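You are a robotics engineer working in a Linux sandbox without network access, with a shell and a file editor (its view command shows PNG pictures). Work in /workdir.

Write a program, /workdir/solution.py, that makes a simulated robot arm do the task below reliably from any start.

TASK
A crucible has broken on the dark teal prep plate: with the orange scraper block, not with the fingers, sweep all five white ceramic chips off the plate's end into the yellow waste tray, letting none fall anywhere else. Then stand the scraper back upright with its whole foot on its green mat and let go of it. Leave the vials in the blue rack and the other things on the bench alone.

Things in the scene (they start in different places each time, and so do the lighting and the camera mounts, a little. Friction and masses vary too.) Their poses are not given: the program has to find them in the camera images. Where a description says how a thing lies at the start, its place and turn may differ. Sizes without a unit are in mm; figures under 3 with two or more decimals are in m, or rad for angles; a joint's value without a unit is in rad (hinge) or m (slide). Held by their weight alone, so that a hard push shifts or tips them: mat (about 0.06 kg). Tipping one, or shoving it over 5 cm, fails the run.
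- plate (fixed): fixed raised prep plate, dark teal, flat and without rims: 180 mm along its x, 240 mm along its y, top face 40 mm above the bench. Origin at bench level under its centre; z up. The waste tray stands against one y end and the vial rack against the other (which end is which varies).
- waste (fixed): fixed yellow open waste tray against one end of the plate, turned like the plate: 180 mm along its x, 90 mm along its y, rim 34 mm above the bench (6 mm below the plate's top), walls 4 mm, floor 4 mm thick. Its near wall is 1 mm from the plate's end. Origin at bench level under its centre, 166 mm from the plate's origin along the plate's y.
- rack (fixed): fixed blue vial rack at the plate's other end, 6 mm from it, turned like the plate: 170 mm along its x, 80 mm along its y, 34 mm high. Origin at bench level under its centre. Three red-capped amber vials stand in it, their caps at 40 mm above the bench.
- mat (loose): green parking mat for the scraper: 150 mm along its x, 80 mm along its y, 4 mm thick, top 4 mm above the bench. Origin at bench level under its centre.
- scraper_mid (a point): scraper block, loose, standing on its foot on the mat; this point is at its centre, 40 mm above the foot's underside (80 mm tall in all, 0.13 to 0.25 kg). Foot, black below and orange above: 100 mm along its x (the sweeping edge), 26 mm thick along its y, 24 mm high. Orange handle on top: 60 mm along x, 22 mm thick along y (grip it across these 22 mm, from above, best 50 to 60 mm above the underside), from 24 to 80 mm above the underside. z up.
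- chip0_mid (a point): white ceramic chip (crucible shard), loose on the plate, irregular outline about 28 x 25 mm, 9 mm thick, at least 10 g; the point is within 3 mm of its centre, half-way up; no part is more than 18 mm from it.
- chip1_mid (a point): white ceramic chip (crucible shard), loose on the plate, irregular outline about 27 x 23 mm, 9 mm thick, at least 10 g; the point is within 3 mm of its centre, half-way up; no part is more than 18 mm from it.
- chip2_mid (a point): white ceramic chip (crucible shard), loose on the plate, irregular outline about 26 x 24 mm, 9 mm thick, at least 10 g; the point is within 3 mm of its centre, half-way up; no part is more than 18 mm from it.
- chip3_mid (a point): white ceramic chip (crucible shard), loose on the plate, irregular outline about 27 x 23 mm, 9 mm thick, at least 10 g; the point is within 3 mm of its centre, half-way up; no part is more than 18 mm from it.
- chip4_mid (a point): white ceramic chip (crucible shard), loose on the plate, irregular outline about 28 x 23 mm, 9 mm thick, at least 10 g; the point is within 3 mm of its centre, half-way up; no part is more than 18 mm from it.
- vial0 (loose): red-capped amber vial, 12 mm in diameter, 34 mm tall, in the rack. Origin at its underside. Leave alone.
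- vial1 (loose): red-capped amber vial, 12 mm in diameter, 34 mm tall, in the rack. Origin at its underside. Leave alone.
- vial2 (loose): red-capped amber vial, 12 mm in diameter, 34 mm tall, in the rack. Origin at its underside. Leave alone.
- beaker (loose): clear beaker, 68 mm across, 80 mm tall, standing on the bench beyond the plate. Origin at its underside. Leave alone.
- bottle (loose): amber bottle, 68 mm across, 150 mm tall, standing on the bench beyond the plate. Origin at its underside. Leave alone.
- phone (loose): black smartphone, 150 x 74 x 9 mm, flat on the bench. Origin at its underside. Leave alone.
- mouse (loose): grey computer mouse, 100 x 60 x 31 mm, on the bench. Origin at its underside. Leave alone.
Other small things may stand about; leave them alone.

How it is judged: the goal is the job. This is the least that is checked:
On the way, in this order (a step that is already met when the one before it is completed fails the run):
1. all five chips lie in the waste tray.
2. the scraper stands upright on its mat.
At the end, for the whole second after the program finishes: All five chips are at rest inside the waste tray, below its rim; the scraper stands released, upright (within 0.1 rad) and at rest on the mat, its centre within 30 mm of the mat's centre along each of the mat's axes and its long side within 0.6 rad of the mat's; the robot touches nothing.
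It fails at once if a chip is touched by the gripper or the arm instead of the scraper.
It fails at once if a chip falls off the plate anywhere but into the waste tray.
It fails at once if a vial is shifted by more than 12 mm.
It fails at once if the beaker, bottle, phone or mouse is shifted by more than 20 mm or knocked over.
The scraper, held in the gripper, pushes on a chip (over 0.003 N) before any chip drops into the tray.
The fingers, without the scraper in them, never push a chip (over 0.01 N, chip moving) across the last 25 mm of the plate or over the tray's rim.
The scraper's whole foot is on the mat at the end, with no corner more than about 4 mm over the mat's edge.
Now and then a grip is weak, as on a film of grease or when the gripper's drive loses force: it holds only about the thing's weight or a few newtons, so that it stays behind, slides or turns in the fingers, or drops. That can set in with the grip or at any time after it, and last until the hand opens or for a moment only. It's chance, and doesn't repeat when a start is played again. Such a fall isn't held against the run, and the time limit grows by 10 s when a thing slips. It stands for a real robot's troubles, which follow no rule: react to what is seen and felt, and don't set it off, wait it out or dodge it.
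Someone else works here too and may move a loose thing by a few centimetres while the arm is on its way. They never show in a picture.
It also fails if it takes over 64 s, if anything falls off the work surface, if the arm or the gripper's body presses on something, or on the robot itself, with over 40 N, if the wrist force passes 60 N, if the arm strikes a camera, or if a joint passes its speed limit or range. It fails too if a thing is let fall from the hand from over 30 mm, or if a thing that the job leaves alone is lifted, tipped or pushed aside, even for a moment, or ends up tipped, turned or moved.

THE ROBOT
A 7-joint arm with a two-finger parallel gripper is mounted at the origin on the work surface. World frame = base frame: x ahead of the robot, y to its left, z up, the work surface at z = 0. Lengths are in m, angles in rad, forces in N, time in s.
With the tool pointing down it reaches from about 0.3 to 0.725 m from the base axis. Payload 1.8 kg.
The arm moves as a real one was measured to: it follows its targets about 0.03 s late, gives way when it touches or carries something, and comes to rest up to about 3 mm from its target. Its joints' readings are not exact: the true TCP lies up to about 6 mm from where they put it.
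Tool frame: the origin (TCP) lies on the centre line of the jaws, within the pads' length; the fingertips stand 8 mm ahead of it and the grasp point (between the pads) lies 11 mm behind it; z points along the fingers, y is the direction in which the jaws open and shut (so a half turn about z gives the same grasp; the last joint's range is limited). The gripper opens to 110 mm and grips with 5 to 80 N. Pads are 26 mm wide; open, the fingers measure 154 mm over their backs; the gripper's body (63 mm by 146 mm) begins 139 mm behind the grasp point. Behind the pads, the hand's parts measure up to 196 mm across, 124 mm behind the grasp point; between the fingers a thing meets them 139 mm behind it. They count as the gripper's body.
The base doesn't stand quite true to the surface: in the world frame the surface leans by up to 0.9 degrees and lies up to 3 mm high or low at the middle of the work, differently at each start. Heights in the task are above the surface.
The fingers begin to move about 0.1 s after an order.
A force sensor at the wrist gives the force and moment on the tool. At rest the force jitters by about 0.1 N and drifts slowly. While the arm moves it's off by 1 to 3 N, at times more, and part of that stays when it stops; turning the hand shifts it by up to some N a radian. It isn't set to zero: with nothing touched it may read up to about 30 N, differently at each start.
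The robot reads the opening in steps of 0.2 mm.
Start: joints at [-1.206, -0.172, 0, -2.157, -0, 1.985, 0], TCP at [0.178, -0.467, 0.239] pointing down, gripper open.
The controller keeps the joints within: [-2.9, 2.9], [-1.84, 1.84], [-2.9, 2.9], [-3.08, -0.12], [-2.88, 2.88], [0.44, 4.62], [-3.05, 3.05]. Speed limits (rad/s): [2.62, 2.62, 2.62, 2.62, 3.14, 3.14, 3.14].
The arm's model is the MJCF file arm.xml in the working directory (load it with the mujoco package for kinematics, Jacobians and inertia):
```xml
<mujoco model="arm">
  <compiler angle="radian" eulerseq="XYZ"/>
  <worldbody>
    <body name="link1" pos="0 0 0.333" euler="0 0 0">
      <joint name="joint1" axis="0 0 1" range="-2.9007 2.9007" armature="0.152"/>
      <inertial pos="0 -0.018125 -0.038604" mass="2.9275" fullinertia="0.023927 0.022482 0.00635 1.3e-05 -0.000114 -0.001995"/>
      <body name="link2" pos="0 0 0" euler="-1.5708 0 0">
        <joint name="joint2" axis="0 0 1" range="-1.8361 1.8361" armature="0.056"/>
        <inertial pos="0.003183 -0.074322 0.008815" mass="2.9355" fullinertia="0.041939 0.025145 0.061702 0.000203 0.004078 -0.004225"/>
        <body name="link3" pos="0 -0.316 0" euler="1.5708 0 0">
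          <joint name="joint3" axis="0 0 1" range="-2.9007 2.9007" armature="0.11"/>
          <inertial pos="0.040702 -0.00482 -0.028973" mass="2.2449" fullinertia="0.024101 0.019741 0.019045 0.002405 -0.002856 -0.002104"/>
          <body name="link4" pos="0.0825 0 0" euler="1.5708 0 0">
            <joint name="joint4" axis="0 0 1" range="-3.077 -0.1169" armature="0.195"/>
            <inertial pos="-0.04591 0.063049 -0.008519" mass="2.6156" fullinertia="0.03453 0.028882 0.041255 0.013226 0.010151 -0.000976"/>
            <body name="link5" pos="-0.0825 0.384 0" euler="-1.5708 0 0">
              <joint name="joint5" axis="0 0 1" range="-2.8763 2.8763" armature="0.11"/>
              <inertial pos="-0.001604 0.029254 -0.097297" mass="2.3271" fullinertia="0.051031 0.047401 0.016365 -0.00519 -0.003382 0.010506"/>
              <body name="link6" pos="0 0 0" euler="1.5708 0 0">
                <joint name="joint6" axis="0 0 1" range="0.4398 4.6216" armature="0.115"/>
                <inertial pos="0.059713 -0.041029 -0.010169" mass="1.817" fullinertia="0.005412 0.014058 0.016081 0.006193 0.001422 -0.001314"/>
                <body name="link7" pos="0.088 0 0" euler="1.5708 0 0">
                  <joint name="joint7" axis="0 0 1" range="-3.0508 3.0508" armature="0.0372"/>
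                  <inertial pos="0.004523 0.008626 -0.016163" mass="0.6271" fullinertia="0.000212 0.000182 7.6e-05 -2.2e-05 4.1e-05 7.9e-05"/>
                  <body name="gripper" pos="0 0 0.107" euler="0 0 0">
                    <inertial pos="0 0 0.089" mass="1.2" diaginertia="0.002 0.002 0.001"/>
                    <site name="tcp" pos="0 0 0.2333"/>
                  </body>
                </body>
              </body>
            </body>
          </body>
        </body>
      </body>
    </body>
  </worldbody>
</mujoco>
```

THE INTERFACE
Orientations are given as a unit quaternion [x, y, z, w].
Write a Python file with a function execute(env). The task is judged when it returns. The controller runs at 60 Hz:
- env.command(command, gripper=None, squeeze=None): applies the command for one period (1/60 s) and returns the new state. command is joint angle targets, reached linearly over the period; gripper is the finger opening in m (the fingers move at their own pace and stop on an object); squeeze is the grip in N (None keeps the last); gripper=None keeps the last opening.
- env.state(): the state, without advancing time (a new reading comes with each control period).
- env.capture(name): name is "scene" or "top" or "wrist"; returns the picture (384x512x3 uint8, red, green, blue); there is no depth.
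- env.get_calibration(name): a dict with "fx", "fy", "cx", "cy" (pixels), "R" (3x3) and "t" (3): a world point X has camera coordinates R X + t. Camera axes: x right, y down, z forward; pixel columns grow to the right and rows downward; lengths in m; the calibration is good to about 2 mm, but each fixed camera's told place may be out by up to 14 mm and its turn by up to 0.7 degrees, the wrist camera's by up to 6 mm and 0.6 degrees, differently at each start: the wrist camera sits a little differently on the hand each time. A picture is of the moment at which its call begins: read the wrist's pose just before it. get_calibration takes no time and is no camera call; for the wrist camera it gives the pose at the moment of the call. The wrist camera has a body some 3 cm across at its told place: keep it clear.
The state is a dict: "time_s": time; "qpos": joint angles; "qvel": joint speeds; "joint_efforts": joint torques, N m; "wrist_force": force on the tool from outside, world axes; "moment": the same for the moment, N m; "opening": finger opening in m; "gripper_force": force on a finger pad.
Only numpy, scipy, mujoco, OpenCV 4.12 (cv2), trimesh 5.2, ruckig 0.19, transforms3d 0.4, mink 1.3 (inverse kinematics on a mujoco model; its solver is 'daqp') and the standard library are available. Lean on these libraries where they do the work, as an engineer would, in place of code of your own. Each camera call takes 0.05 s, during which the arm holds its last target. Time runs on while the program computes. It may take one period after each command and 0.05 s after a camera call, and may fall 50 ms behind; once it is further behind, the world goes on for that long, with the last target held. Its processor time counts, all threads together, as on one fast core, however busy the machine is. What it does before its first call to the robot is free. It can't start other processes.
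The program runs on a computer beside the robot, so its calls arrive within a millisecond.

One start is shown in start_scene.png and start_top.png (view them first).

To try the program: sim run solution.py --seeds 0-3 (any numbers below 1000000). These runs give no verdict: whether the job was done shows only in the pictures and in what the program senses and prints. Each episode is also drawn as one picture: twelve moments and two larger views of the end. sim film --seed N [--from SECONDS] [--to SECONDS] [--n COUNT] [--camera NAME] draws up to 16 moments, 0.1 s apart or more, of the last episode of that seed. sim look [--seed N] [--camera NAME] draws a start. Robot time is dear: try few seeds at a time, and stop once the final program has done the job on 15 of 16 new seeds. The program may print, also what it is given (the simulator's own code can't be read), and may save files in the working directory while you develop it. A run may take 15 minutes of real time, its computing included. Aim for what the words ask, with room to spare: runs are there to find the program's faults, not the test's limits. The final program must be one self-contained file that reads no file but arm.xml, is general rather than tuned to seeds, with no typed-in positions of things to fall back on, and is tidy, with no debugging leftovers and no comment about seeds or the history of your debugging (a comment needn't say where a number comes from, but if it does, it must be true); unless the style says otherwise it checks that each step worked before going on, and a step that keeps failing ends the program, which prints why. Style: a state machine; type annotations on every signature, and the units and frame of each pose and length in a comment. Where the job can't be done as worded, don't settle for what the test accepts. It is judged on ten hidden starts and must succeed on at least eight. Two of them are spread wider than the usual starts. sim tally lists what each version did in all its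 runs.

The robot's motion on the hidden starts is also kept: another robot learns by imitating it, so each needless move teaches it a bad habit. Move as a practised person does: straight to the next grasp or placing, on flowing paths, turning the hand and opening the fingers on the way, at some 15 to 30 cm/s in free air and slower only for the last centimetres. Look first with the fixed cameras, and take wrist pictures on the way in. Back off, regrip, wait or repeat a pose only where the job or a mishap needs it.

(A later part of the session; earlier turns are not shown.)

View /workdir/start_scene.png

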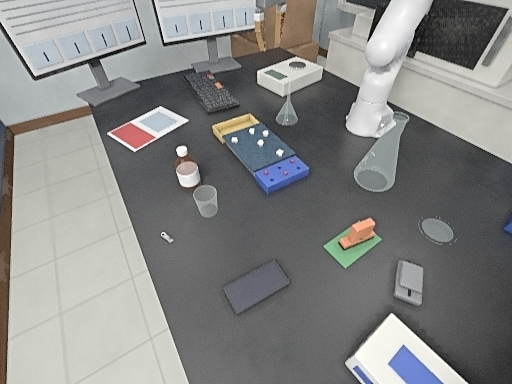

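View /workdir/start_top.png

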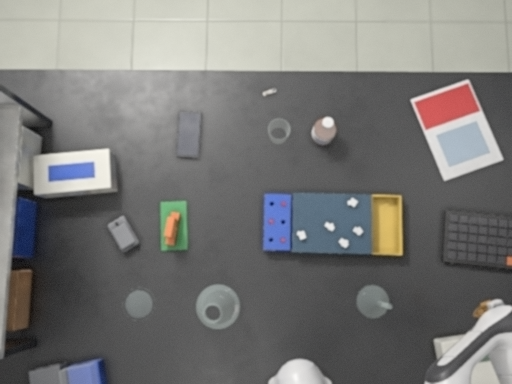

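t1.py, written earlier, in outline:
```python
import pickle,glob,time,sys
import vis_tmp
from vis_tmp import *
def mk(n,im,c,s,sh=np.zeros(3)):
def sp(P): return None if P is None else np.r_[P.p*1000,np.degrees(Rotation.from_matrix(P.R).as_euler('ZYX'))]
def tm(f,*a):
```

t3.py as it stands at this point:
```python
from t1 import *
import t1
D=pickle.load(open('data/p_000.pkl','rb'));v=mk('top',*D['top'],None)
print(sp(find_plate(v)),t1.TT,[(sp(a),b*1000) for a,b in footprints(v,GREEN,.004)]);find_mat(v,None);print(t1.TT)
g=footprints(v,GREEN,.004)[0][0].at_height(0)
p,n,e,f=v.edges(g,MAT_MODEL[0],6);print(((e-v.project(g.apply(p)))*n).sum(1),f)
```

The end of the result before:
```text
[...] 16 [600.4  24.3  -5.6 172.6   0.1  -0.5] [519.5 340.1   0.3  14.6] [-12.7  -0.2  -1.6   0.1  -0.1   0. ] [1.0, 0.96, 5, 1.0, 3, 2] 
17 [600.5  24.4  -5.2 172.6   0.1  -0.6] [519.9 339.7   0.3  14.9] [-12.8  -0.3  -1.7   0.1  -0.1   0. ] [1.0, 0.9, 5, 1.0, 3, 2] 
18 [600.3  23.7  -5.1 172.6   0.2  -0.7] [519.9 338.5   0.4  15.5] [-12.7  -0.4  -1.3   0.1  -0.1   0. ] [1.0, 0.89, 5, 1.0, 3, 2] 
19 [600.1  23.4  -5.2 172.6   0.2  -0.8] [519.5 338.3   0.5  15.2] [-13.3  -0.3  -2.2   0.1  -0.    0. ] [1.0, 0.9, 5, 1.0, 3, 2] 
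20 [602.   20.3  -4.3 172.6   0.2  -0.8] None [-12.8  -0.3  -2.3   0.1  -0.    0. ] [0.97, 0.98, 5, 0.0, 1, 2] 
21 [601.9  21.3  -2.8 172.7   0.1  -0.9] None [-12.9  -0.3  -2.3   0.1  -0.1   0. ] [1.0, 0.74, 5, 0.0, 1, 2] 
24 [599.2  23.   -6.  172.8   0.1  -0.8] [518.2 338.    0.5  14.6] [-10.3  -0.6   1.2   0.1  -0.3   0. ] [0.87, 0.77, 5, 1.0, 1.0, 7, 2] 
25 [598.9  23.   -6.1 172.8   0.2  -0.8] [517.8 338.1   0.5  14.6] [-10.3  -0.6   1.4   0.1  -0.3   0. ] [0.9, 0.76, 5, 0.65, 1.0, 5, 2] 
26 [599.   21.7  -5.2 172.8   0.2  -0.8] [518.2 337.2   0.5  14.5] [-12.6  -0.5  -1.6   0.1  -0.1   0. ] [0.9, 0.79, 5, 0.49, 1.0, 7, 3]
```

```bash
cd /workdir; cat > study.py <<'E'
import numpy as np,mujoco,sys,cv2
from multiprocessing import Pool
def build(rng):
    P=[]
    while len(P)<5:
        p=rng.uniform([-.068,-.094],[.068,.094])
        if all(np.linalg.norm(p-q)>.042 for q in P):P.append(p)
    mu=rng.uniform(.25,.8);ch='';G=[]
    for p in P:
        a=rng.uniform(.4,1.1);ch+=f'<body pos="{p[0]} {p[1]} .0446" euler="0 0 {rng.uniform(0,6.28)}"><freejoint/><geom type="box" size=".0105 .0095 .0045" pos="-.003 0 0" mass=".008"/><geom type="box" size=".007 .006 .0045" pos=".006 .003 0" euler="0 0 {a}" mass=".004"/></body>'
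    x=f'''<mujoco><compiler angle="radian"/><option timestep=".002" cone="elliptic" impratio="5" integrator="implicitfast"/><default><geom friction="{mu} .005 .0001" solref=".006 1"/></default><worldbody>
<geom type="plane" size="1 1 1"/><geom type="box" size=".09 .12 .02" pos="0 0 .02"/><geom type="box" size=".09 .045 .002" pos="0 .166 .002"/>
<geom type="box" size=".09 .002 .017" pos="0 .123 .017"/><geom type="box" size=".09 .002 .017" pos="0 .209 .017"/><geom type="box" size=".002 .045 .017" pos=".088 .166 .017"/><geom type="box" size=".002 .045 .017" pos="-.088 .166 .017"/>
<body pos="0 0 .0408"><joint type="slide" axis="1 0 0" name="x"/><joint type="slide" axis="0 1 0" name="y"/><joint axis="0 0 1" name="r" armature=".01"/><geom type="box" size=".05 .013 .012" pos="0 -.013 .012" mass="1" friction="{rng.uniform(.3,.9)} .005 .0001" priority="1"/></body>{ch}</worldbody>
<actuator><position joint="x" kp="1e4" kv="150"/><position joint="y" kp="1e4" kv="150"/><position joint="r" kp="100" kv="1.5"/></actuator></mujoco>'''
    m=mujoco.MjModel.from_xml_string(x);d=mujoco.MjData(m);d.qpos[1]=d.ctrl[1]=-.3
    mujoco.mj_step(m,d,20);return m,d
S=np.array([[1,1],[1,-1],[-1,1],[-1,-1]])
def outlines(m,d):
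    o=[]
    for b in range(2,7):
        if d.xipos[b,2]>.038 and d.xipos[b,1]<.122:
            o.append(np.vstack([d.geom_xpos[g,:2]+(S*m.geom_size[g,:2])@d.geom_xmat[g].reshape(3,3)[:2,:2].T for g in range(m.body_geomadr[b],m.body_geomadr[b]+2)]))
    return o
def run(m,d,W,v):
    W=np.array(W);s=np.r_[0,np.cumsum(np.linalg.norm(np.diff(W[:,:2],axis=0),axis=1))];n=175
    u=np.clip((np.arange(int(s[-1]/v/.002)+2*n+150)-n)*v*.002,0,s[-1]);k=np.hanning(n);k/=k.sum()
    T=np.c_[tuple(np.convolve(np.interp(u,s,W[:,i]),k,'valid') for i in range(3))]
    d.qpos[:3]=T[0];d.qvel[:3]=0
    for t in T:d.ctrl[:]=t;mujoco.mj_step(m,d)
def trial(a):
    seed,plan,kw,v=a;rng=np.random.default_rng(seed);m,d=build(rng);n=0
    while (o:=outlines(m,d)) and n<5:
        e=rng.normal(0,.0015,2);W=np.array(plan([c+e for c in o],**kw));run(m,d,W,v);n+=1
    mujoco.mj_step(m,d,200);p=d.xipos[2:7]
    lost=np.any((abs(p[:,0])>.086)|(p[:,1]>.207)|(p[:,2]>.034))
    top=max((d.geom_xpos[g,2]+abs(d.geom_xmat[g].reshape(3,3)[2])@m.geom_size[g]) for g in range(m.ngeom-10,m.ngeom))
    return n,lost,top>.034,np.abs(p[:,0]).max()
def cen(c):return (c.min(0)+c.max(0))/2
def simple(o,yaw=0.,drift=0.,cover=.022,end=.131,one=.036,lim=.046):
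    C=np.array([cen(c) for c in o]);lo,hi=C[:,0].min(),C[:,0].max()
    if hi-lo<2*one: x=(lo+hi)/2;s=np.sign(x);yaw*=abs(x)>.025
    else: s=1 if hi>-lo else -1;x=s*((s*C[:,0]).max()+cover-.05)
    x=np.clip(x,-lim,lim);r=s*yaw
    y=min((c[:,1]-np.tan(r)*(c[:,0]-x)).min() for c in o if c[:,0].max()>x-.055 and c[:,0].min()<x+.055)-.005
    W=[(x,y,r)]
    if drift:
        outer=C[s*(C[:,0]-x)>.005]
        y1=max(y+.01,outer[:,1].max()-.005 if len(outer) else y)
        if y1<.1:
            x2=x-s*min(drift*(.11-y1),max(0,s*x-.015));W+=[(x,y1,r),(x2,.11,r*.5)];x=x2
    return W+[(x,end,0 if drift else r*.3)]
def ev(plan,kw,v=.18,N=400):
    R=np.array(pool.map(trial,[(s,plan,kw,v) for s in range(N)]),float)
    print(plan.__name__,kw,v,'strokes',np.bincount(R[:,0].astype(int)),'lost',R[:,1].sum(),'above rim',R[:,2].sum(),'maxx>76',(R[:,3]>.073).sum(),flush=True)
if __name__=='__main__':
    pool=Pool(4)
    for v in (.08,.15,.22): ev(simple,{},v)
    for kw in (dict(yaw=.15),dict(yaw=.3),dict(drift=.25),dict(yaw=.2,drift=.25),dict(cover=.03),dict(end=.14)): ev(simple,kw)
E
time python study.py
```

```text
simple {} 0.08 strokes [  0  25 375] lost 7.0 above rim 68.0 maxx>76 44
simple {} 0.15 strokes [  0  28 372] lost 6.0 above rim 46.0 maxx>76 55
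simple {} 0.22 strokes [  0  27 373] lost 6.0 above rim 27.0 maxx>76 55
simple {'yaw': 0.15} 0.18 strokes [  0  24 376] lost 4.0 above rim 25.0 maxx>76 29
simple {'yaw': 0.3} 0.18 strokes [  0  21 379] lost 3.0 above rim 58.0 maxx>76 21
simple {'drift': 0.25} 0.18 strokes [  0  30 357  13] lost 3.0 above rim 50.0 maxx>76 32
simple {'yaw': 0.2, 'drift': 0.25} 0.18 strokes [  0  24 374   2] lost 0.0 above rim 40.0 maxx>76 9
simple {'cover': 0.03} 0.18 strokes [  0  20 380] lost 4.0 above rim 35.0 maxx>76 58
simple {'end': 0.14} 0.18 strokes [  0  27 373] lost 6.0 above rim 27.0 maxx>76 64

real	2m7.085s
user	7m54.013s
sys	0m0.350s
```

```bash
cd /workdir; cat > study2.py <<'E'
import study
from study import *
if __name__=='__main__':
    study.pool=Pool(4)
    for v,kw in ((.18,dict(end=.15)),(.22,dict(end=.14)),(.22,dict(end=.15)),(.26,dict(end=.15)),(.3,dict(end=.16)),(.22,dict(end=.15,cover=.027)),(.22,dict(end=.15,lim=.04))): ev(simple,dict(yaw=.2,drift=.2,**kw),v,600)
E
time python study2.py
```

```text
simple {'yaw': 0.2, 'drift': 0.2, 'end': 0.15} 0.18 strokes [  0  35 564   1] lost 1.0 above rim 62.0 maxx>76 19
simple {'yaw': 0.2, 'drift': 0.2, 'end': 0.14} 0.22 strokes [  0  37 563] lost 5.0 above rim 37.0 maxx>76 22
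simple {'yaw': 0.2, 'drift': 0.2, 'end': 0.15} 0.22 strokes [  0  38 562] lost 2.0 above rim 49.0 maxx>76 23
simple {'yaw': 0.2, 'drift': 0.2, 'end': 0.15} 0.26 strokes [  0  37 563] lost 2.0 above rim 33.0 maxx>76 21
simple {'yaw': 0.2, 'drift': 0.2, 'end': 0.16} 0.3 strokes [  0  35 564   1] lost 4.0 above rim 32.0 maxx>76 27
simple {'yaw': 0.2, 'drift': 0.2, 'end': 0.15, 'cover': 0.027} 0.22 strokes [  0  33 567] lost 1.0 above rim 47.0 maxx>76 26
simple {'yaw': 0.2, 'drift': 0.2, 'end': 0.15, 'lim': 0.04} 0.22 strokes [  0  38 562] lost 3.0 above rim 45.0 maxx>76 21

real	1m42.417s
user	6m17.411s
sys	0m0.333s
```

```bash
cd /workdir; cat > t3.py <<'E'
from t1 import *
D=pickle.load(open('data/p_005.pkl','rb'));v=mk('top',*D['top'],None);s=mk('scene',*D['scene'],None)
for n,a,top in (('small flask',(259,269),(323,142)),('jar',(306,283),(303,122)),('big flask',(213,312),(403,116)),('funnel',(367,304),(291,76)),('beaker',(269,121),(185,202)),('bottle',(339,127),(158,138))):
    b=v.on_plane(np.array([a],float),0)[0];zs=np.arange(0,.4,.005)
    e=np.linalg.norm(s.project(b+zs[:,None]*[0,0,1])-top,axis=1);print(n,b*1000,zs[e.argmin()],e.min())
E
python t3.py
```

```text
small flask [348.2 108.7   0. ] 0.13 5.298918842512181
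jar [302.7 -34.1   0. ] 0.11 6.485842273959675
big flask [222.3 251.1   0. ] 0.255 9.620937295389576
funnel [ 236.  -217.1    0. ] 0.19 5.741956401244769
beaker [820.5  65.7   0. ] 0.075 3.9979372471469894
bottle [ 795.4 -159.5    0. ] 0.14 1.6708492037593012
```

```bash
cd /workdir; cat > src/3_arm.py <<'E'

# ----------------------------------------------------------------------- arm

PERIOD = 1 / 60  # s
FREE_SPEED, LIFT_SPEED, DESCENT_SPEED = 0.28, 0.18, 0.13  # m/s
TURN_SPEED = 1.1  # rad/s


def between(a: Pose, b: Pose, share: float) -> Pose:
    """The pose a share of the way from a to b."""
    return Pose(a.p + share * (b.p - a.p), turn(share * Rotation.from_matrix(b.R @ a.R.T).as_rotvec()) @ a.R)


def curve(start: Pose, control: Array, end: Pose) -> list[Pose]:
    """Waypoints (world) on the parabola from start to end that bends towards a control point (m)."""
    return [Pose((1 - s) ** 2 * start.p + 2 * s * (1 - s) * control + s ** 2 * end.p,
                 between(start, end, min(1.0, 1.25 * s)).R) for s in np.linspace(0, 1, 13)[1:]]


class Kinematics:
    """Forward and differential inverse kinematics of the TCP (world frame)."""

    def __init__(self) -> None:
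        self.model = mujoco.MjModel.from_xml_path("arm.xml")
        self.data = mujoco.MjData(self.model)
        self.configuration = mink.Configuration(self.model)
        self.reach = mink.FrameTask("tcp", "site", position_cost=1.0, orientation_cost=0.5)
        self.elbow_up = mink.PostureTask(self.model, cost=[0, 0, 0.01, 0, 0, 0, 0], gain=0.05)
        self.elbow_up.set_target(np.zeros(7))
        self.limits = [mink.ConfigurationLimit(self.model, min_distance_from_limits=0.05),
                       mink.VelocityLimit(self.model, {f"joint{i}": 1.7 for i in range(1, 8)})]

    def tool(self, q: Array) -> Pose:
        """Tool pose (world) at joint angles q (rad)."""
        self.data.qpos[:] = q
        mujoco.mj_kinematics(self.model, self.data)
        return Pose(self.data.site_xpos[0].copy(), self.data.site_xmat[0].reshape(3, 3).copy())

    def towards(self, q: Array, target: Pose, duration: float) -> Array:
        """Joint angles (rad) as near to a tool pose (world) as can be reached from q within duration (s)."""
        self.configuration.update(q)
        self.reach.set_target(mink.SE3.from_rotation_and_translation(mink.SO3.from_matrix(target.R), target.p))
        return q + duration * mink.solve_ik(self.configuration, [self.reach, self.elbow_up], duration, "daqp",
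                                            damping=1e-4, limits=self.limits)


class Arm:
    """Moves the tool along waypoints that may be changed at any time.

    A lead pose runs along the waypoints at constant speed; the tool's target is the weighted mean
    of the lead's last 0.4 s, which rounds every corner, start and stop. All poses are of the tool, world frame.
    """
    WINDOW = np.hanning(26)[1:-1] / np.hanning(26).sum()

    def __init__(self, env: Any, kinematics: Kinematics) -> None:
        self.env, self.kinematics = env, kinematics
        self.state = env.state()
        self.q = np.array(self.state["qpos"])  # rad, last target
        self.tool = self.lead = kinematics.tool(self.q)
        self.waypoints: deque[tuple[Pose, float]] = deque()  # each with its speed, m/s
        self.trail = deque([self.lead] * len(self.WINDOW), maxlen=len(self.WINDOW))
        self.forces = deque([self.state["wrist_force"]], maxlen=90)  # N, world; while touching nothing
        self.touching = False
        self.opening: Optional[float] = None  # m, ordered
        self.squeeze: Optional[float] = None  # N
        self.mount_error = np.zeros(3)  # m, tool frame

    @property
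    def time(self) -> float:
        """Seconds since the start."""
        return self.state["time_s"]

    @property
    def at_rest(self) -> bool:
        """Whether the target has arrived at the last waypoint."""
        return not self.waypoints and self.trail[2] is self.lead

    def load(self) -> Array:
        """Force (N, world) on the tool beyond what the sensor has lately read in free air."""
        return self.state["wrist_force"] - np.median(self.forces, axis=0)

    def go(self, poses: Sequence[Pose], speed: float) -> None:
        """Add waypoints, to be passed at speed (m/s)."""
        self.waypoints.extend((pose, speed) for pose in poses)

    def halt(self) -> None:
        """Drop the waypoints: the tool comes to rest at the lead."""
        self.waypoints.clear()

    def nudge(self, dz: float) -> None:
        """Raise the whole motion at once by dz (m)."""
        old, self.lead = self.lead, self.lead.raised(dz)
        self.trail = deque([self.lead if pose is old else pose.raised(dz) for pose in self.trail], len(self.WINDOW))
        self.waypoints = deque((pose.raised(dz), speed) for pose, speed in self.waypoints)

    def advance(self) -> Array:
        """Move the plan on by one period; returns the joints' step (rad)."""
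        left = PERIOD
        while self.waypoints and left > 0:
            goal, speed = self.waypoints[0]
            needed = max(np.linalg.norm(goal.p - self.lead.p) / speed, angle_between(goal, self.lead) / TURN_SPEED)
            self.lead = self.waypoints.popleft()[0] if needed <= left else between(self.lead, goal, left / needed)
            left -= needed
        self.trail.append(self.lead)
        u, _, vt = np.linalg.svd(np.tensordot(self.WINDOW, [pose.R for pose in self.trail], 1))
        before = self.q
        self.q = self.kinematics.towards(before, Pose(self.WINDOW @ [pose.p for pose in self.trail], u @ vt), PERIOD)
        return self.q - before

    def tick(self, ahead: float = 0.0) -> None:
        """One control period; the target may be set some periods ahead of the plan."""
        step = self.advance()
        self.state = self.env.command(self.q + ahead * step, self.opening, self.squeeze)
        self.tool = self.kinematics.tool(self.state["qpos"])
        if not self.touching:
            self.forces.append(self.state["wrist_force"])

    def look(self, name: str) -> View:
        """A picture. Its three periods of held target are centred on the plan, so that the arm flows through."""
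        self.tick(ahead=1.5)
        calibration = self.env.get_calibration(name)
        image = self.env.capture(name)
        for _ in range(3):
            self.advance()
        camera = Pose(np.asarray(calibration["t"]), np.asarray(calibration["R"])).inv()
        if name == "wrist":
            camera = Pose(camera.p + self.tool.R @ self.mount_error, camera.R)
            return View(image, calibration, camera, self.tool, self.state["opening"])
        view = View(image, calibration, camera)
        joints = self.kinematics.data.xpos[1:]
        for link in zip(joints, np.vstack((joints[1:], self.tool.p))):
            view.hide(np.vstack([end + box(0.14, 0.14, -0.02, 0.07) for end in link]))
        return view

E
cat > src/4_plan.py <<'E'

# ------------------------------------------------------------------- strokes

PLOUGH_ANGLE = 0.2  # rad; the blade's outer end leads, so that chips work inwards
INWARD_DRIFT = 0.22  # sideways travel per forward travel once the outer chips are gathered
LANDING_GAP = 0.005  # m behind the nearest chip
LEAN = 0.15  # rad; lifts the foot's heel over the vials' caps, which are level with the plate
STROKE_END = PLATE_HALF_Y + 0.022  # m, plate y; the follow-through throws the chips clear of the tray's wall


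@dataclass
class Stroke:
    """Scraper poses (plate frame) from landing to follow-through, and the chips (outlines) it will leave."""
    path: list[Pose]
    leaves: list[Array]


def blade_at(x: float, y: float, yaw: float, lean: float = 0.0) -> Pose:
    """Scraper pose (plate frame) with the middle of its leading edge on the plate at x, y (m); angles in rad."""
    return level(x, y, PLATE_TOP, yaw) @ Pose(np.zeros(3), turn([-lean, 0, 0])) @ level(0, -FOOT_HALF_Y, 0)


def plan_stroke(chips: Sequence[Array], first_side: float) -> Stroke:
    """The next stroke for chips (outlines in m, plate frame); if one will not do, on first_side (sign of plate x)."""
    centres = np.array([centre_of(chip) for chip in chips])
    low, high = min(chip[:, 0].min() for chip in chips), max(chip[:, 0].max() for chip in chips)
    if high - low < 2 * FOOT_HALF_X - 0.004:
        x = (low + high) / 2
        side = np.sign(x) * (abs(x) > 0.02)
    else:
        side = first_side
        x = (high if side > 0 else low) - side * (FOOT_HALF_X - 0.010)
    x = float(np.clip(x, -0.043, 0.043))
    in_lane = [c for c in chips if c[:, 0].max() > x - FOOT_HALF_X - 0.005 and c[:, 0].min() < x + FOOT_HALF_X + 0.005]
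    points = np.vstack(in_lane)
    yaw = side * PLOUGH_ANGLE
    # Land behind every chip in the lane, as nearly at the plough angle as leaves the edge on the plate.
    for landing_yaw in np.linspace(yaw, 0, 5):
        y = (points[:, 1] - np.tan(landing_yaw) * (points[:, 0] - x)).min() - LANDING_GAP
        trailing = y - FOOT_HALF_X * abs(np.sin(landing_yaw))
        if trailing > -PLATE_HALF_Y:
            break
    y = max(y, 0.002 - PLATE_HALF_Y)
    over_rack = trailing - 2 * FOOT_HALF_Y < -PLATE_HALF_Y - 0.012
    path = [blade_at(x, y, landing_yaw, LEAN * over_rack)]
    if over_rack:
        path += [blade_at(x, y + 0.015, landing_yaw, LEAN)]
        y += 0.055
        path += [blade_at(x, y, yaw)]
    outer = centres[(side * (centres[:, 0] - x) > 0.005) | (side == 0), 1]
    gathered, brink, end_x = max([y + 0.005, *(outer - 0.005)]), PLATE_HALF_Y - 0.010, x
    if gathered < brink - 0.010:
        end_x -= side * min(INWARD_DRIFT * (brink - gathered), max(0.0, side * x - 0.015))
        path += [blade_at(x, gathered, yaw)]
    path += [blade_at(end_x, max(brink, y), 0.6 * yaw), blade_at(end_x, STROKE_END, 0.4 * yaw)]
    return Stroke(path, [c for c, centre in zip(chips, centres) if abs(centre[0] - x) > FOOT_HALF_X - 0.006])


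def clear_spot(chips: Sequence[Array], near: Array) -> Optional[Pose]:
    """Scraper pose (plate frame) wholly on the plate and clear of the chips, closest to a point (m, plate frame)."""
    spots = np.array(list(itertools.product(np.linspace(-0.035, 0.035, 8), np.linspace(-0.095, 0.095, 20))))
    for chip in chips:
        room = (chip.max(0) - chip.min(0)) / 2 + [FOOT_HALF_X + 0.005, FOOT_HALF_Y + 0.005]
        spots = spots[(np.abs(spots - centre_of(chip)) > room).any(1)]
    return level(*spots[np.linalg.norm(spots - near[:2], axis=1).argmin()], PLATE_TOP) if len(spots) else None

E
cat > src/5_job.py <<'E'

# ------------------------------------------------------------- state machine

GRIP = Pose(np.array([0.0, 0.0, 0.044]), turn([np.pi, 0, 0]))  # tool in the scraper frame; pads 55 mm up
APPROACH_OPENING, RELEASE_OPENING = 0.075, 0.055  # m
SQUEEZE = 40.0  # N
HOVER = 0.085  # m above a grasp, where the fingertips pass well over the handle
CARRY_HEIGHT = 0.090  # m, the foot above the bench
RETURN_HEIGHT = 0.030  # m, the foot above the plate between strokes
FEEL_HEIGHT = 0.009  # m above a surface, from where the foot feels its way down
FEEL_SPEED, SWEEP_SPEED = 0.030, 0.22  # m/s
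TOUCH_FORCE, PRESS_FORCE, KNOCK_FORCE = 3.0, 5.0, 22.0  # N
SLIP_DISTANCE = 0.007  # m
MAX_VISITS = 8  # per state


class State(Enum):
    SURVEY = auto()
    APPROACH = auto()
    GRASP = auto()
    CARRY = auto()
    SWEEP = auto()
    PARK = auto()
    RELEASE = auto()
    SET_DOWN = auto()
    SEARCH = auto()
    DONE = auto()


class Mishap(Exception):
    """Breaks off a state; the machine goes on in the given one."""

    def __init__(self, reason: str, state: State) -> None:
        super().__init__(reason)
        self.state = state


class Job:
    """What is known of the scene, and one method per state. A state leaves its last motion running for the next."""
    plate: Pose  # world
    plate_from_top: Pose  # world, as the top camera sees it
    mat: Pose  # world
    scraper: Pose  # world, where it last stood
    outward: Array  # world direction of the plate's x that points away from the robot
    stroke: Stroke

    def __init__(self, arm: Arm) -> None:
        self.arm = arm
        self.chips: list[Array] = []  # outlines on the plate: x, y in m, plate frame
        self.held: Optional[Pose] = None  # the scraper in the tool frame
        self.grip_sound = True
        self.plate_touch: Optional[float] = None  # m by which the plate was felt above where it was seen

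    def run(self) -> None:
        handlers = {State.SURVEY: self.survey, State.APPROACH: self.approach, State.GRASP: self.grasp,
                    State.CARRY: self.carry, State.SWEEP: self.sweep, State.PARK: self.park,
                    State.RELEASE: self.release, State.SET_DOWN: self.set_down, State.SEARCH: self.search}
        visits = dict.fromkeys(State, 0)
        state, trouble = State.SURVEY, "chips remain on the plate"
        while state is not State.DONE:
            visits[state] += 1
            if visits[state] > MAX_VISITS:
                raise Failure(f"{state.name} keeps failing: {trouble}")
            print(f"{self.arm.time:5.1f} s  {state.name}")
            try:
                state = handlers[state]()
            except Mishap as mishap:
                print(f"{self.arm.time:5.1f} s    {mishap}")
                self.arm.halt()
                self.arm.touching = False
                state, trouble = mishap.state, str(mishap)

    # Watching and looking.

    def tick(self) -> None:
        """One control period, watching the grip and the wrist force."""
        arm = self.arm
        arm.tick()
        if self.held is not None:
            if arm.state["opening"] < HANDLE_THICKNESS / 2:
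                raise Mishap("the scraper has left the fingers", State.SEARCH)
            if arm.state["gripper_force"] < SQUEEZE / 2:
                self.distrust_grip("the grip has lost its force")
        if np.linalg.norm(arm.load()) > KNOCK_FORCE:
            arm.halt()
            arm.lead = arm.tool.raised(0.02)
            for _ in arm.WINDOW:
                arm.tick()
            raise Mishap("the hand met something", State.SEARCH if self.held is None else State.SET_DOWN)

    def until(self, condition: Callable[[], bool]) -> None:
        """Follow the waypoints until a condition holds or they end."""
        while not (condition() or self.arm.at_rest):
            self.tick()

    def until_near(self, pose: Pose, distance: float) -> None:
        """Follow the waypoints until the tool is within a level distance (m) of a world pose."""
        self.until(lambda: np.linalg.norm(self.arm.tool.p[:2] - pose.p[:2]) < distance)

    def distrust_grip(self, reason: str) -> None:
        if self.grip_sound:
            print(f"{self.arm.time:5.1f} s    {reason}")
        self.grip_sound = False

    def look(self) -> View:
        """A wrist picture, in which a held scraper is checked and then masked."""
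        view = self.arm.look("wrist")
        if self.held is not None:
            seen, share = self.held_in(view)
            if share < 0.5 or np.linalg.norm(seen.p - self.held.p) > SLIP_DISTANCE:
                self.distrust_grip("the scraper has moved in the fingers")
                self.held = seen if share >= 0.5 else self.held
            for part in (FOOT, HANDLE):
                view.hide((view.tool @ self.held).apply(part), 3)
        return view

    def held_in(self, view: View) -> tuple[Pose, float]:
        """The held scraper (tool frame) as a wrist picture shows it, and the share of its outline that matches."""
        pose, share = fit_pose([view], SCRAPER_MODEL, view.tool @ self.held,
                               (0.006, 0.002, 0.008, 0.002, 0.01, 0.01), (16, 6, 3))
        return view.tool.inv() @ pose, share

    def watch_plate(self, view: View) -> None:
        """Refine the plate's pose and bring the chips up to date where the picture shows them."""
        pose, share = fit_pose([view], PLATE_MODEL, self.plate, (0.003, 0.003, 0.003, 0.004, 0.004, 0.006), (8, 4, 3))
        if share > 0.5:
            self.plate = pose
        self.update_chips(view, self.plate)

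    def update_chips(self, view: View, plate: Pose) -> None:
        """Replace the chips in sight by what a picture shows; plate is its world pose for that camera."""
        found = find_chips(view, plate)
        whole = [outline for outline, complete in found if complete]

        def among(outline: Array, others: Sequence[Array], distance: float) -> bool:
            return any(np.linalg.norm(centre_of(outline) - centre_of(other)) < distance for other in others)

        def in_sight(outline: Array) -> bool:
            points = plate.apply(np.c_[outline, np.full(len(outline), PLATE_TOP + CHIP_THICKNESS)])
            return bool(view.free_at(view.project(points)).mean() > 0.7)

        cut = [outline for outline, complete in found if not complete]
        hidden = [chip for chip in self.chips if not among(chip, whole, CHIP_RADIUS)
                  and (among(chip, cut, CHIP_RADIUS) or not in_sight(chip))]
        # Of a chip that is new and partly hidden, only the middle is roughly known.
        ring = CHIP_RADIUS * np.array([(np.cos(a), np.sin(a)) for a in np.arange(8) * np.pi / 4])
        self.chips = whole + hidden + [centre_of(c) + ring for c in cut if not among(c, hidden, CHIP_RADIUS)]

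    # Moving the scraper.

    def tool_for(self, scraper: Pose) -> Pose:
        """Tool pose (world) that puts the held scraper at a world pose, or at its half turn."""
        return facing(scraper, self.outward) @ self.held.inv()

    def foot(self) -> Pose:
        """The held scraper's pose (world) at the lead."""
        return self.arm.lead @ self.held

    def travel(self, goal: Pose, height: float) -> None:
        """Head for the place above a scraper pose (world), the foot at least at height (m, world z)."""
        arm = self.arm
        arm.halt()
        if self.foot().p[2] < height - 0.02:
            arm.go([arm.lead.raised(height - 0.012 - self.foot().p[2])], LIFT_SPEED)
        start = arm.waypoints[-1][0] if arm.waypoints else arm.lead
        end = self.tool_for(goal.at_height(height))
        # Glassware stands beside the plate: come and go over its end.
        ends = self.plate.inv().apply([start.p, end.p])
        outside = np.abs(ends[:, 1]) > END_SPACING + 0.05
        control = (start.p + end.p) / 2
        if outside[0] != outside[1]:
            control = self.plate.apply([ends[~outside][0, 0] / 2, np.sign(ends[outside][0, 1]) * (END_SPACING + 0.04), 0])
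        arm.go(curve(start, np.r_[control[:2], max(start.p[2], end.p[2])], end), FREE_SPEED)

    def touch_down(self, goal: Pose, tolerance: float) -> Optional[float]:
        """Lower the scraper from above onto a world pose, feeling for the surface down to tolerance (m) below it.

        Returns how far (m) above the pose the surface was felt, or None.
        """
        arm, target = self.arm, self.tool_for(goal)
        arm.go([target.raised(FEEL_HEIGHT)], DESCENT_SPEED)
        self.until(lambda: not arm.waypoints and arm.tool.p[2] < target.p[2] + FEEL_HEIGHT + 0.006)
        arm.touching = True
        felt = 0
        while felt < 2:
            if arm.lead.p[2] < target.p[2] - tolerance:
                arm.touching = False
                return None
            felt = felt + 1 if arm.load()[2] > TOUCH_FORCE else 0
            if not felt:
                arm.nudge(-FEEL_SPEED * PERIOD)
            self.tick()
        return arm.tool.p[2] - target.p[2]

    def let_go(self, opening: float) -> None:
        """Open the fingers to opening (m) around the standing scraper."""
        arm = self.arm
        self.scraper, self.held = arm.tool @ self.held, None
        arm.opening, deadline = opening, arm.time + 1.0
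        while arm.state["opening"] < opening - 0.015 and arm.time < deadline:
            self.tick()
        arm.touching = False

    def plan(self) -> Pose:
        """Plan the next stroke, on the robot's side first; returns the landing pose (scraper, world)."""
        self.stroke = plan_stroke(self.chips, -np.sign(self.plate.R[:, 0] @ self.outward))
        return (self.plate @ self.stroke.path[0]).raised(self.plate_touch or 0.0)

    def after_lift(self) -> State:
        return State.CARRY if self.chips else State.PARK

    # The states.

    def survey(self) -> State:
        """Find everything from above, then measure plate and chips with the wrist camera on the way to the scraper."""
        arm = self.arm
        top = arm.look("top")
        plate, mat = find_plate(top), find_mat(top, None)
        if plate is None or mat is None:
            raise Mishap("plate or mat not seen from above", State.SURVEY)
        self.plate = self.plate_from_top = plate
        self.mat = mat
        self.scraper = find_standing_scraper(top, mat.raised(MAT_TOP)) or mat.raised(MAT_TOP)
        self.outward = plate.R[:, 0] * np.sign(plate.R[:, 0] @ plate.p)
        self.update_chips(top, plate)
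        arm.mount_error = np.zeros(3)
        arm.mount_error = camera_mount_error(arm.look("wrist"))

        hover = (facing(self.scraper, self.outward) @ GRIP).raised(HOVER)
        vantage = np.r_[(plate.p - 0.055 * self.outward)[:2], arm.tool.p[2] - 0.01]
        knots = np.array([arm.tool.p, vantage, hover.p])
        lengths = np.r_[0, np.cumsum(np.linalg.norm(np.diff(knots, axis=0), axis=1))]
        spline, start = CubicSpline(lengths, knots, bc_type="natural"), arm.lead
        arm.go([Pose(spline(s), between(start, hover, min(1.0, s / lengths[1])).R)
                for s in np.linspace(0, lengths[2], 25)[1:]], FREE_SPEED)
        arm.opening = APPROACH_OPENING
        self.until(lambda: (arm.tool.p - vantage) @ spline(lengths[1], 1) > -0.01)
        view = self.look()
        # The top camera's error is much the same across the bench.
        pose, share = fit_pose([view], PLATE_MODEL, find_plate(view) or plate, (0.01, 0.01, 0.005, 0.008, 0.008, 0.02))
        if share > 0.5:
            self.plate = pose
            self.mat, self.scraper = (Pose(p.p + (pose.p - plate.p) * [1, 1, 0.5], p.R) for p in (self.mat, self.scraper))
            self.update_chips(view, pose)
        if not self.chips:
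            raise Failure("no chips seen on the plate")
        self.until_near(hover, 0.16)
        return State.APPROACH

    def approach(self) -> State:
        """Bring the open fingers around the handle, correcting the aim from wrist pictures on the way in."""
        arm = self.arm
        arm.opening = APPROACH_OPENING

        def aim() -> tuple[Pose, bool]:
            view = self.look()
            seen = find_standing_scraper(view, self.scraper)
            self.scraper = seen or self.scraper
            self.mat = find_mat(view, self.mat) or self.mat
            return facing(self.scraper, self.outward) @ GRIP, seen is not None

        def head_for(grasp: Pose) -> None:
            arm.halt()
            off_line = np.linalg.norm(arm.lead.p[:2] - grasp.p[:2])
            above = arm.lead.p[2] - grasp.p[2]
            if off_line < 0.012 or (off_line < 0.04 and above > HOVER - 0.025):
                arm.lead = grasp.raised(above) if angle_between(arm.lead, grasp) < 0.2 else arm.lead
            else:
                arm.go([arm.lead.raised(max(0.0, HOVER - 0.015 - above))], LIFT_SPEED)
                arm.go([grasp.raised(HOVER)], FREE_SPEED)
            arm.go([grasp], DESCENT_SPEED)

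        grasp, seen = aim()
        head_for(grasp)
        for height in (HOVER + 0.004, 0.045):
            if arm.tool.p[2] > grasp.p[2] + height - 0.02 or arm.waypoints and len(arm.waypoints) > 1:
                self.until(lambda: len(arm.waypoints) < 2 and arm.tool.p[2] < grasp.p[2] + height)
                grasp, seen = aim()
                if not seen:
                    break
                head_for(grasp)
        if not seen:
            raise Mishap("the scraper does not stand where it should", State.SEARCH)
        self.until(lambda: not arm.waypoints and np.linalg.norm(arm.tool.p - grasp.p) < 0.008)
        return State.GRASP

    def grasp(self) -> State:
        """Close on the handle, measure how it sits in the fingers, lift, and see that it comes along."""
        arm = self.arm
        arm.opening, arm.squeeze = 0.0, SQUEEZE
        deadline = arm.time + 0.9
        while arm.time < deadline and not (arm.state["gripper_force"] > SQUEEZE / 2
                                           and arm.state["opening"] < HANDLE_THICKNESS + 0.003):
            self.tick()
        if abs(arm.state["opening"] - HANDLE_THICKNESS) > 0.005:
            raise Mishap("the fingers did not close on the handle", State.SEARCH)
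        self.held = facing(arm.tool.inv() @ self.scraper, np.array([1.0, 0.0, 0.0]))
        self.held = Pose(self.held.p * [1, 0, 1], turn([0, np.arcsin(-self.held.R[2, 0]), 0]) @ GRIP.R)
        seen, share = self.held_in(arm.look("wrist"))
        self.held, self.grip_sound = seen if share > 0.5 else self.held, True
        floor = arm.tool
        arm.go([arm.lead.raised(CARRY_HEIGHT - 0.012 - min(self.foot().p[2], PLATE_TOP))], LIFT_SPEED)
        self.until(lambda: arm.tool.p[2] > floor.p[2] + 0.010)
        self.look()
        if not self.grip_sound:
            arm.halt()
            arm.go([floor], DESCENT_SPEED)
            self.until(lambda: False)
            standing = self.scraper
            self.let_go(APPROACH_OPENING)
            self.scraper = standing
            return State.APPROACH
        return self.after_lift()

    def carry(self) -> State:
        """Take the scraper behind the chips, looking at them on the way, and land it on the plate."""
        arm = self.arm
        over_plate = np.abs(self.plate.inv().apply(self.foot().p)[1]) < END_SPACING
        height = self.plate.p[2] + (PLATE_TOP + RETURN_HEIGHT if over_plate else CARRY_HEIGHT - 0.005)
        landing = self.plan()
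        self.travel(landing, height)
        for distance in (0.16, 0.06):
            self.until(lambda: np.linalg.norm(arm.tool.p[:2] - landing.p[:2]) < distance
                       and (arm.tool @ self.held).p[2] > height - 0.02)
            self.watch_plate(self.look())
            if not self.grip_sound:
                return State.SET_DOWN
            if not self.chips:
                return State.PARK
            landing = self.plan()
            self.travel(landing, height)
        felt = self.touch_down(landing, 0.008)
        if felt is None:
            raise Mishap("the plate was not felt under the scraper", State.SET_DOWN)
        if felt > 0.008:
            arm.go([arm.lead.raised(RETURN_HEIGHT)], LIFT_SPEED)
            self.until(lambda: not arm.waypoints)
            raise Mishap("the scraper landed on something", State.CARRY)
        self.plate_touch = (self.plate_touch or 0.0) + felt
        return State.SWEEP

    def sweep(self) -> State:
        """One stroke into the tray, with the foot pressed lightly on the plate."""
        arm = self.arm
        path = [self.tool_for(self.plate @ pose) for pose in self.stroke.path]
        offset = arm.lead.p[2] - path[0].p[2]
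        arm.go([pose.raised(offset) for pose in path[1:]], SWEEP_SPEED)
        arm.go([path[-1].raised(offset + RETURN_HEIGHT)], LIFT_SPEED)
        sunk = 0.0  # m that the hand has gone down to keep the pressure
        while len(arm.waypoints) > 1:
            step = float(np.clip(0.003 * (PRESS_FORCE - arm.load()[2]), -FEEL_SPEED, FEEL_SPEED)) * PERIOD
            if sunk + step < 0.007:
                sunk += step
                arm.nudge(-step)
            else:
                self.distrust_grip("the scraper gives way in the fingers")
            self.tick()
            if not self.grip_sound and abs(self.plate.inv().apply(self.foot().p)[1]) < PLATE_HALF_Y - 0.020:
                arm.halt()
                self.until(lambda: False)
                self.let_go(APPROACH_OPENING)
                return State.APPROACH
        self.chips = self.stroke.leaves
        self.until(lambda: not arm.waypoints)
        arm.touching = False
        return self.after_lift()

    def park(self) -> State:
        """Make sure that the plate is clear on the way to the mat, and stand the scraper in the mat's middle."""
        arm = self.arm
        start, height = arm.tool, self.plate.p[2] + CARRY_HEIGHT
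        self.travel(self.mat, height)
        self.until(lambda: np.linalg.norm(arm.tool.p - start.p) > 0.07)
        self.watch_plate(self.look())
        if self.chips:
            return State.CARRY
        for distance in (0.15, 0.05):
            self.until_near(self.mat, distance)
            self.mat = find_mat(self.look(), self.mat) or self.mat
            self.travel(self.mat, height - 0.04 * (distance < 0.1))
        self.update_chips(arm.look("top"), self.plate_from_top)
        if self.chips:
            return State.CARRY
        if self.touch_down(self.mat.raised(MAT_TOP), 0.012) is None:
            self.distrust_grip("the mat was not felt under the scraper")
        return State.RELEASE

    def release(self) -> State:
        """Let go, rise clear of the handle, and see that the scraper stands wholly on its mat."""
        arm = self.arm
        self.let_go(RELEASE_OPENING)
        arm.go([arm.lead.raised(HOVER)], LIFT_SPEED)
        self.until(lambda: False)
        view = self.look()
        seen = find_standing_scraper(view, self.scraper)
        if seen is None:
            raise Mishap("the scraper does not stand upright", State.SEARCH)
        self.scraper, self.mat = seen, find_mat(view, self.mat) or self.mat
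        on_mat = self.mat.inv() @ seen
        if (np.abs(on_mat.apply(FOOT)[:, :2]) > MAT[-1, :2]).any() or np.abs(on_mat.p[:2]).max() > 0.02:
            raise Mishap("the scraper stands off its mat's middle", State.APPROACH)
        return State.DONE

    def set_down(self) -> State:
        """Stand the scraper on a clear part of the plate, or on the mat, to take a new grip."""
        arm = self.arm
        here = self.plate.inv().apply(self.foot().p)
        spot = clear_spot(self.chips, here)
        goal = self.mat.raised(MAT_TOP)
        if spot is not None and np.linalg.norm(spot.p - here) < np.linalg.norm(goal.p - self.foot().p):
            goal = self.plate @ spot
        self.travel(goal, max(self.foot().p[2], self.plate.p[2] + PLATE_TOP + RETURN_HEIGHT))
        self.touch_down(goal, 0.015)
        self.let_go(APPROACH_OPENING)
        self.scraper = self.scraper.at_height(goal.p[2])
        return State.APPROACH

    def search(self) -> State:
        raise Failure("scraper lost")


def execute(env: Any) -> None:
    cv2.setNumThreads(1)
    kinematics = Kinematics()
    arm = Arm(env, kinematics)
    try:
        Job(arm).run()
        print("Done: the plate is clear and the scraper stands on its mat.")
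    except Failure as failure:
        print(f"Stopped: {failure}")
        arm.halt()
        while not arm.at_rest:
            arm.tick()
E
cat > devwrap.py <<'E'

# ---- development recorder
import pickle as _pk, glob as _gl, time as _tm
_execute=execute
DEV={}
def execute(env):
    log=[];pics=[];ev=[]
    class W:
        def __getattr__(s,n): return getattr(env,n)
        def command(s,q,g=None,sq=None):
            if 'hook' in DEV: g,sq=DEV['hook'](DEV['job'],g,sq)
            st=env.command(q,g,sq);log.append((st,np.array(q),DEV['job'].arm.lead.p.copy(),DEV['job'].arm.load(),DEV['job'].arm.touching));return st
        def capture(s,n):
            st=env.state();c=env.get_calibration(n);im=env.capture(n);pics.append((n,im,c,st));return im
    np.set_printoptions(precision=1,suppress=True,linewidth=200)
    sp=lambda P:np.r_[P.p*1000,np.degrees(P.yaw)]
    oi=Job.__init__;otd=Job.touch_down;ohi=Job.held_in;opl=Job.plan
    def init(s,a): oi(s,a);DEV['job']=s
    def td(s,g,t):
        r=otd(s,g,t);print('      touch',r and round(r*1000,1),'foot',sp(s.plate.inv()@s.arm.tool@s.held),'chips',[tuple(np.round(centre_of(c)*1000).astype(int).tolist()) for c in s.chips]);return r
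    def hi(s,v):
        r=ohi(s,v);ev.append((round(s.arm.time,1),np.round((r[0].p-s.held.p)*1000,1).tolist(),round(r[1],2)));return r
    Job.__init__=init;Job.touch_down=td;Job.held_in=hi
    try: _execute(W())
    finally:
        Job.__init__=oi;Job.touch_down=otd;Job.held_in=ohi
        j=DEV['job'];t=np.array([l[0]['time_s'] for l in log]);dt=np.round(np.diff(t)*60)
        print('held max',max([np.linalg.norm(e[1]) for e in ev[1:]]+[0]).__round__(1),'min share',min([e[2] for e in ev]+[1]),'first',ev[:1],'stalls',[(round(t[i],1),int(dt[i])) for i in np.where((dt!=1)&(dt!=4))[0]],'pics',len(pics))
        print('final on mat',sp(j.mat.inv()@j.scraper),'plate',sp(j.plate))
        k=len(_gl.glob('/workdir/data/r_*.pkl'));print('rec',k)
        pics.append(('top',env.capture('top'),env.get_calibration('top'),env.state()))
        _pk.dump((pics,log,ev,j.arm.mount_error,(j.plate_from_top.p,j.plate_from_top.R)),open(f'/workdir/data/r_{k:03d}.pkl','wb'))
E
cat > build.sh <<'E'
cd /workdir; cat src/[1-9]_*.py > solution.py; cat solution.py devwrap.py > dev.py
E
sh build.sh; sim run dev.py --seeds 4-5
```

```text
seed 4: ran (16.17 s, 0.05 s of it while the program computed)
  peaks (forces smoothed over 0.04 s; joint_speed as a share of its limit): {'wrist_N': 8.53, 'joint_speed': 0.46}
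  printed:
      0.0 s  SURVEY
      3.0 s  APPROACH
      4.3 s  GRASP
      5.0 s  CARRY
          touch -4.9 foot [ -31.1 -113.5   37.   -11.5] chips [(32, 76), (22, -3), (-15, -87), (-49, -36), (-54, 71)]
      8.0 s  SWEEP
      9.2 s  CARRY
          touch -1.3 foot [40.6 17.6 33.8 11.4] chips [(42, 95), (38, 50)]
     10.6 s  SWEEP
     11.2 s  PARK
          touch -4.5 foot [-104.9  408.1   -4.4    8.3] chips []
     13.7 s  RELEASE
    Done: the plate is clear and the scraper stands on its mat.
    held max 1.7 min share 0.94 first [(4.6, [-0.6, -0.5, 0.9], 0.94)] stalls [] pics 17
    final on mat [ 1.   0.2 -1.5  0.3] plate [530.3 -83.3   4.  -13.9]
    rec 0
seed 5: ran (16.08 s)
  peaks (forces smoothed over 0.04 s; joint_speed as a share of its limit): {'wrist_N': 7.46, 'joint_speed': 0.37}
  printed:
      0.0 s  SURVEY
      3.1 s  APPROACH
      4.3 s  GRASP
      5.0 s  CARRY
          touch -1.0 foot [  27.1  -76.8   39.  -168.6] chips [(51, 88), (0, -51), (-61, 82), (-56, 6), (-62, -53)]
      6.9 s  SWEEP
      8.0 s  CARRY
          touch -2.3 foot [-44.4 -87.6  36.8 168.5] chips [(-57, 6), (-61, 83), (-62, -52)]
      9.7 s  SWEEP
     10.8 s  PARK
          touch -2.7 foot [ 123.5 -300.5   -0.5 -157.8] chips []
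     13.6 s  RELEASE
    Done: the plate is clear and the scraper stands on its mat.
    held max 1.2 min share 0.76 first [(4.7, [-0.3, 0.3, -0.4], 0.94)] stalls [] pics 17
    final on mat [-1.2 -1.2  0.4 -0.3] plate [601.3  23.2  -2.2 172.7]
    rec 0
seed 4 drawn, picture: /workdir/pics/film_16_4.png
seed 5 drawn, picture: /workdir/pics/film_16_5.png
2 run
```

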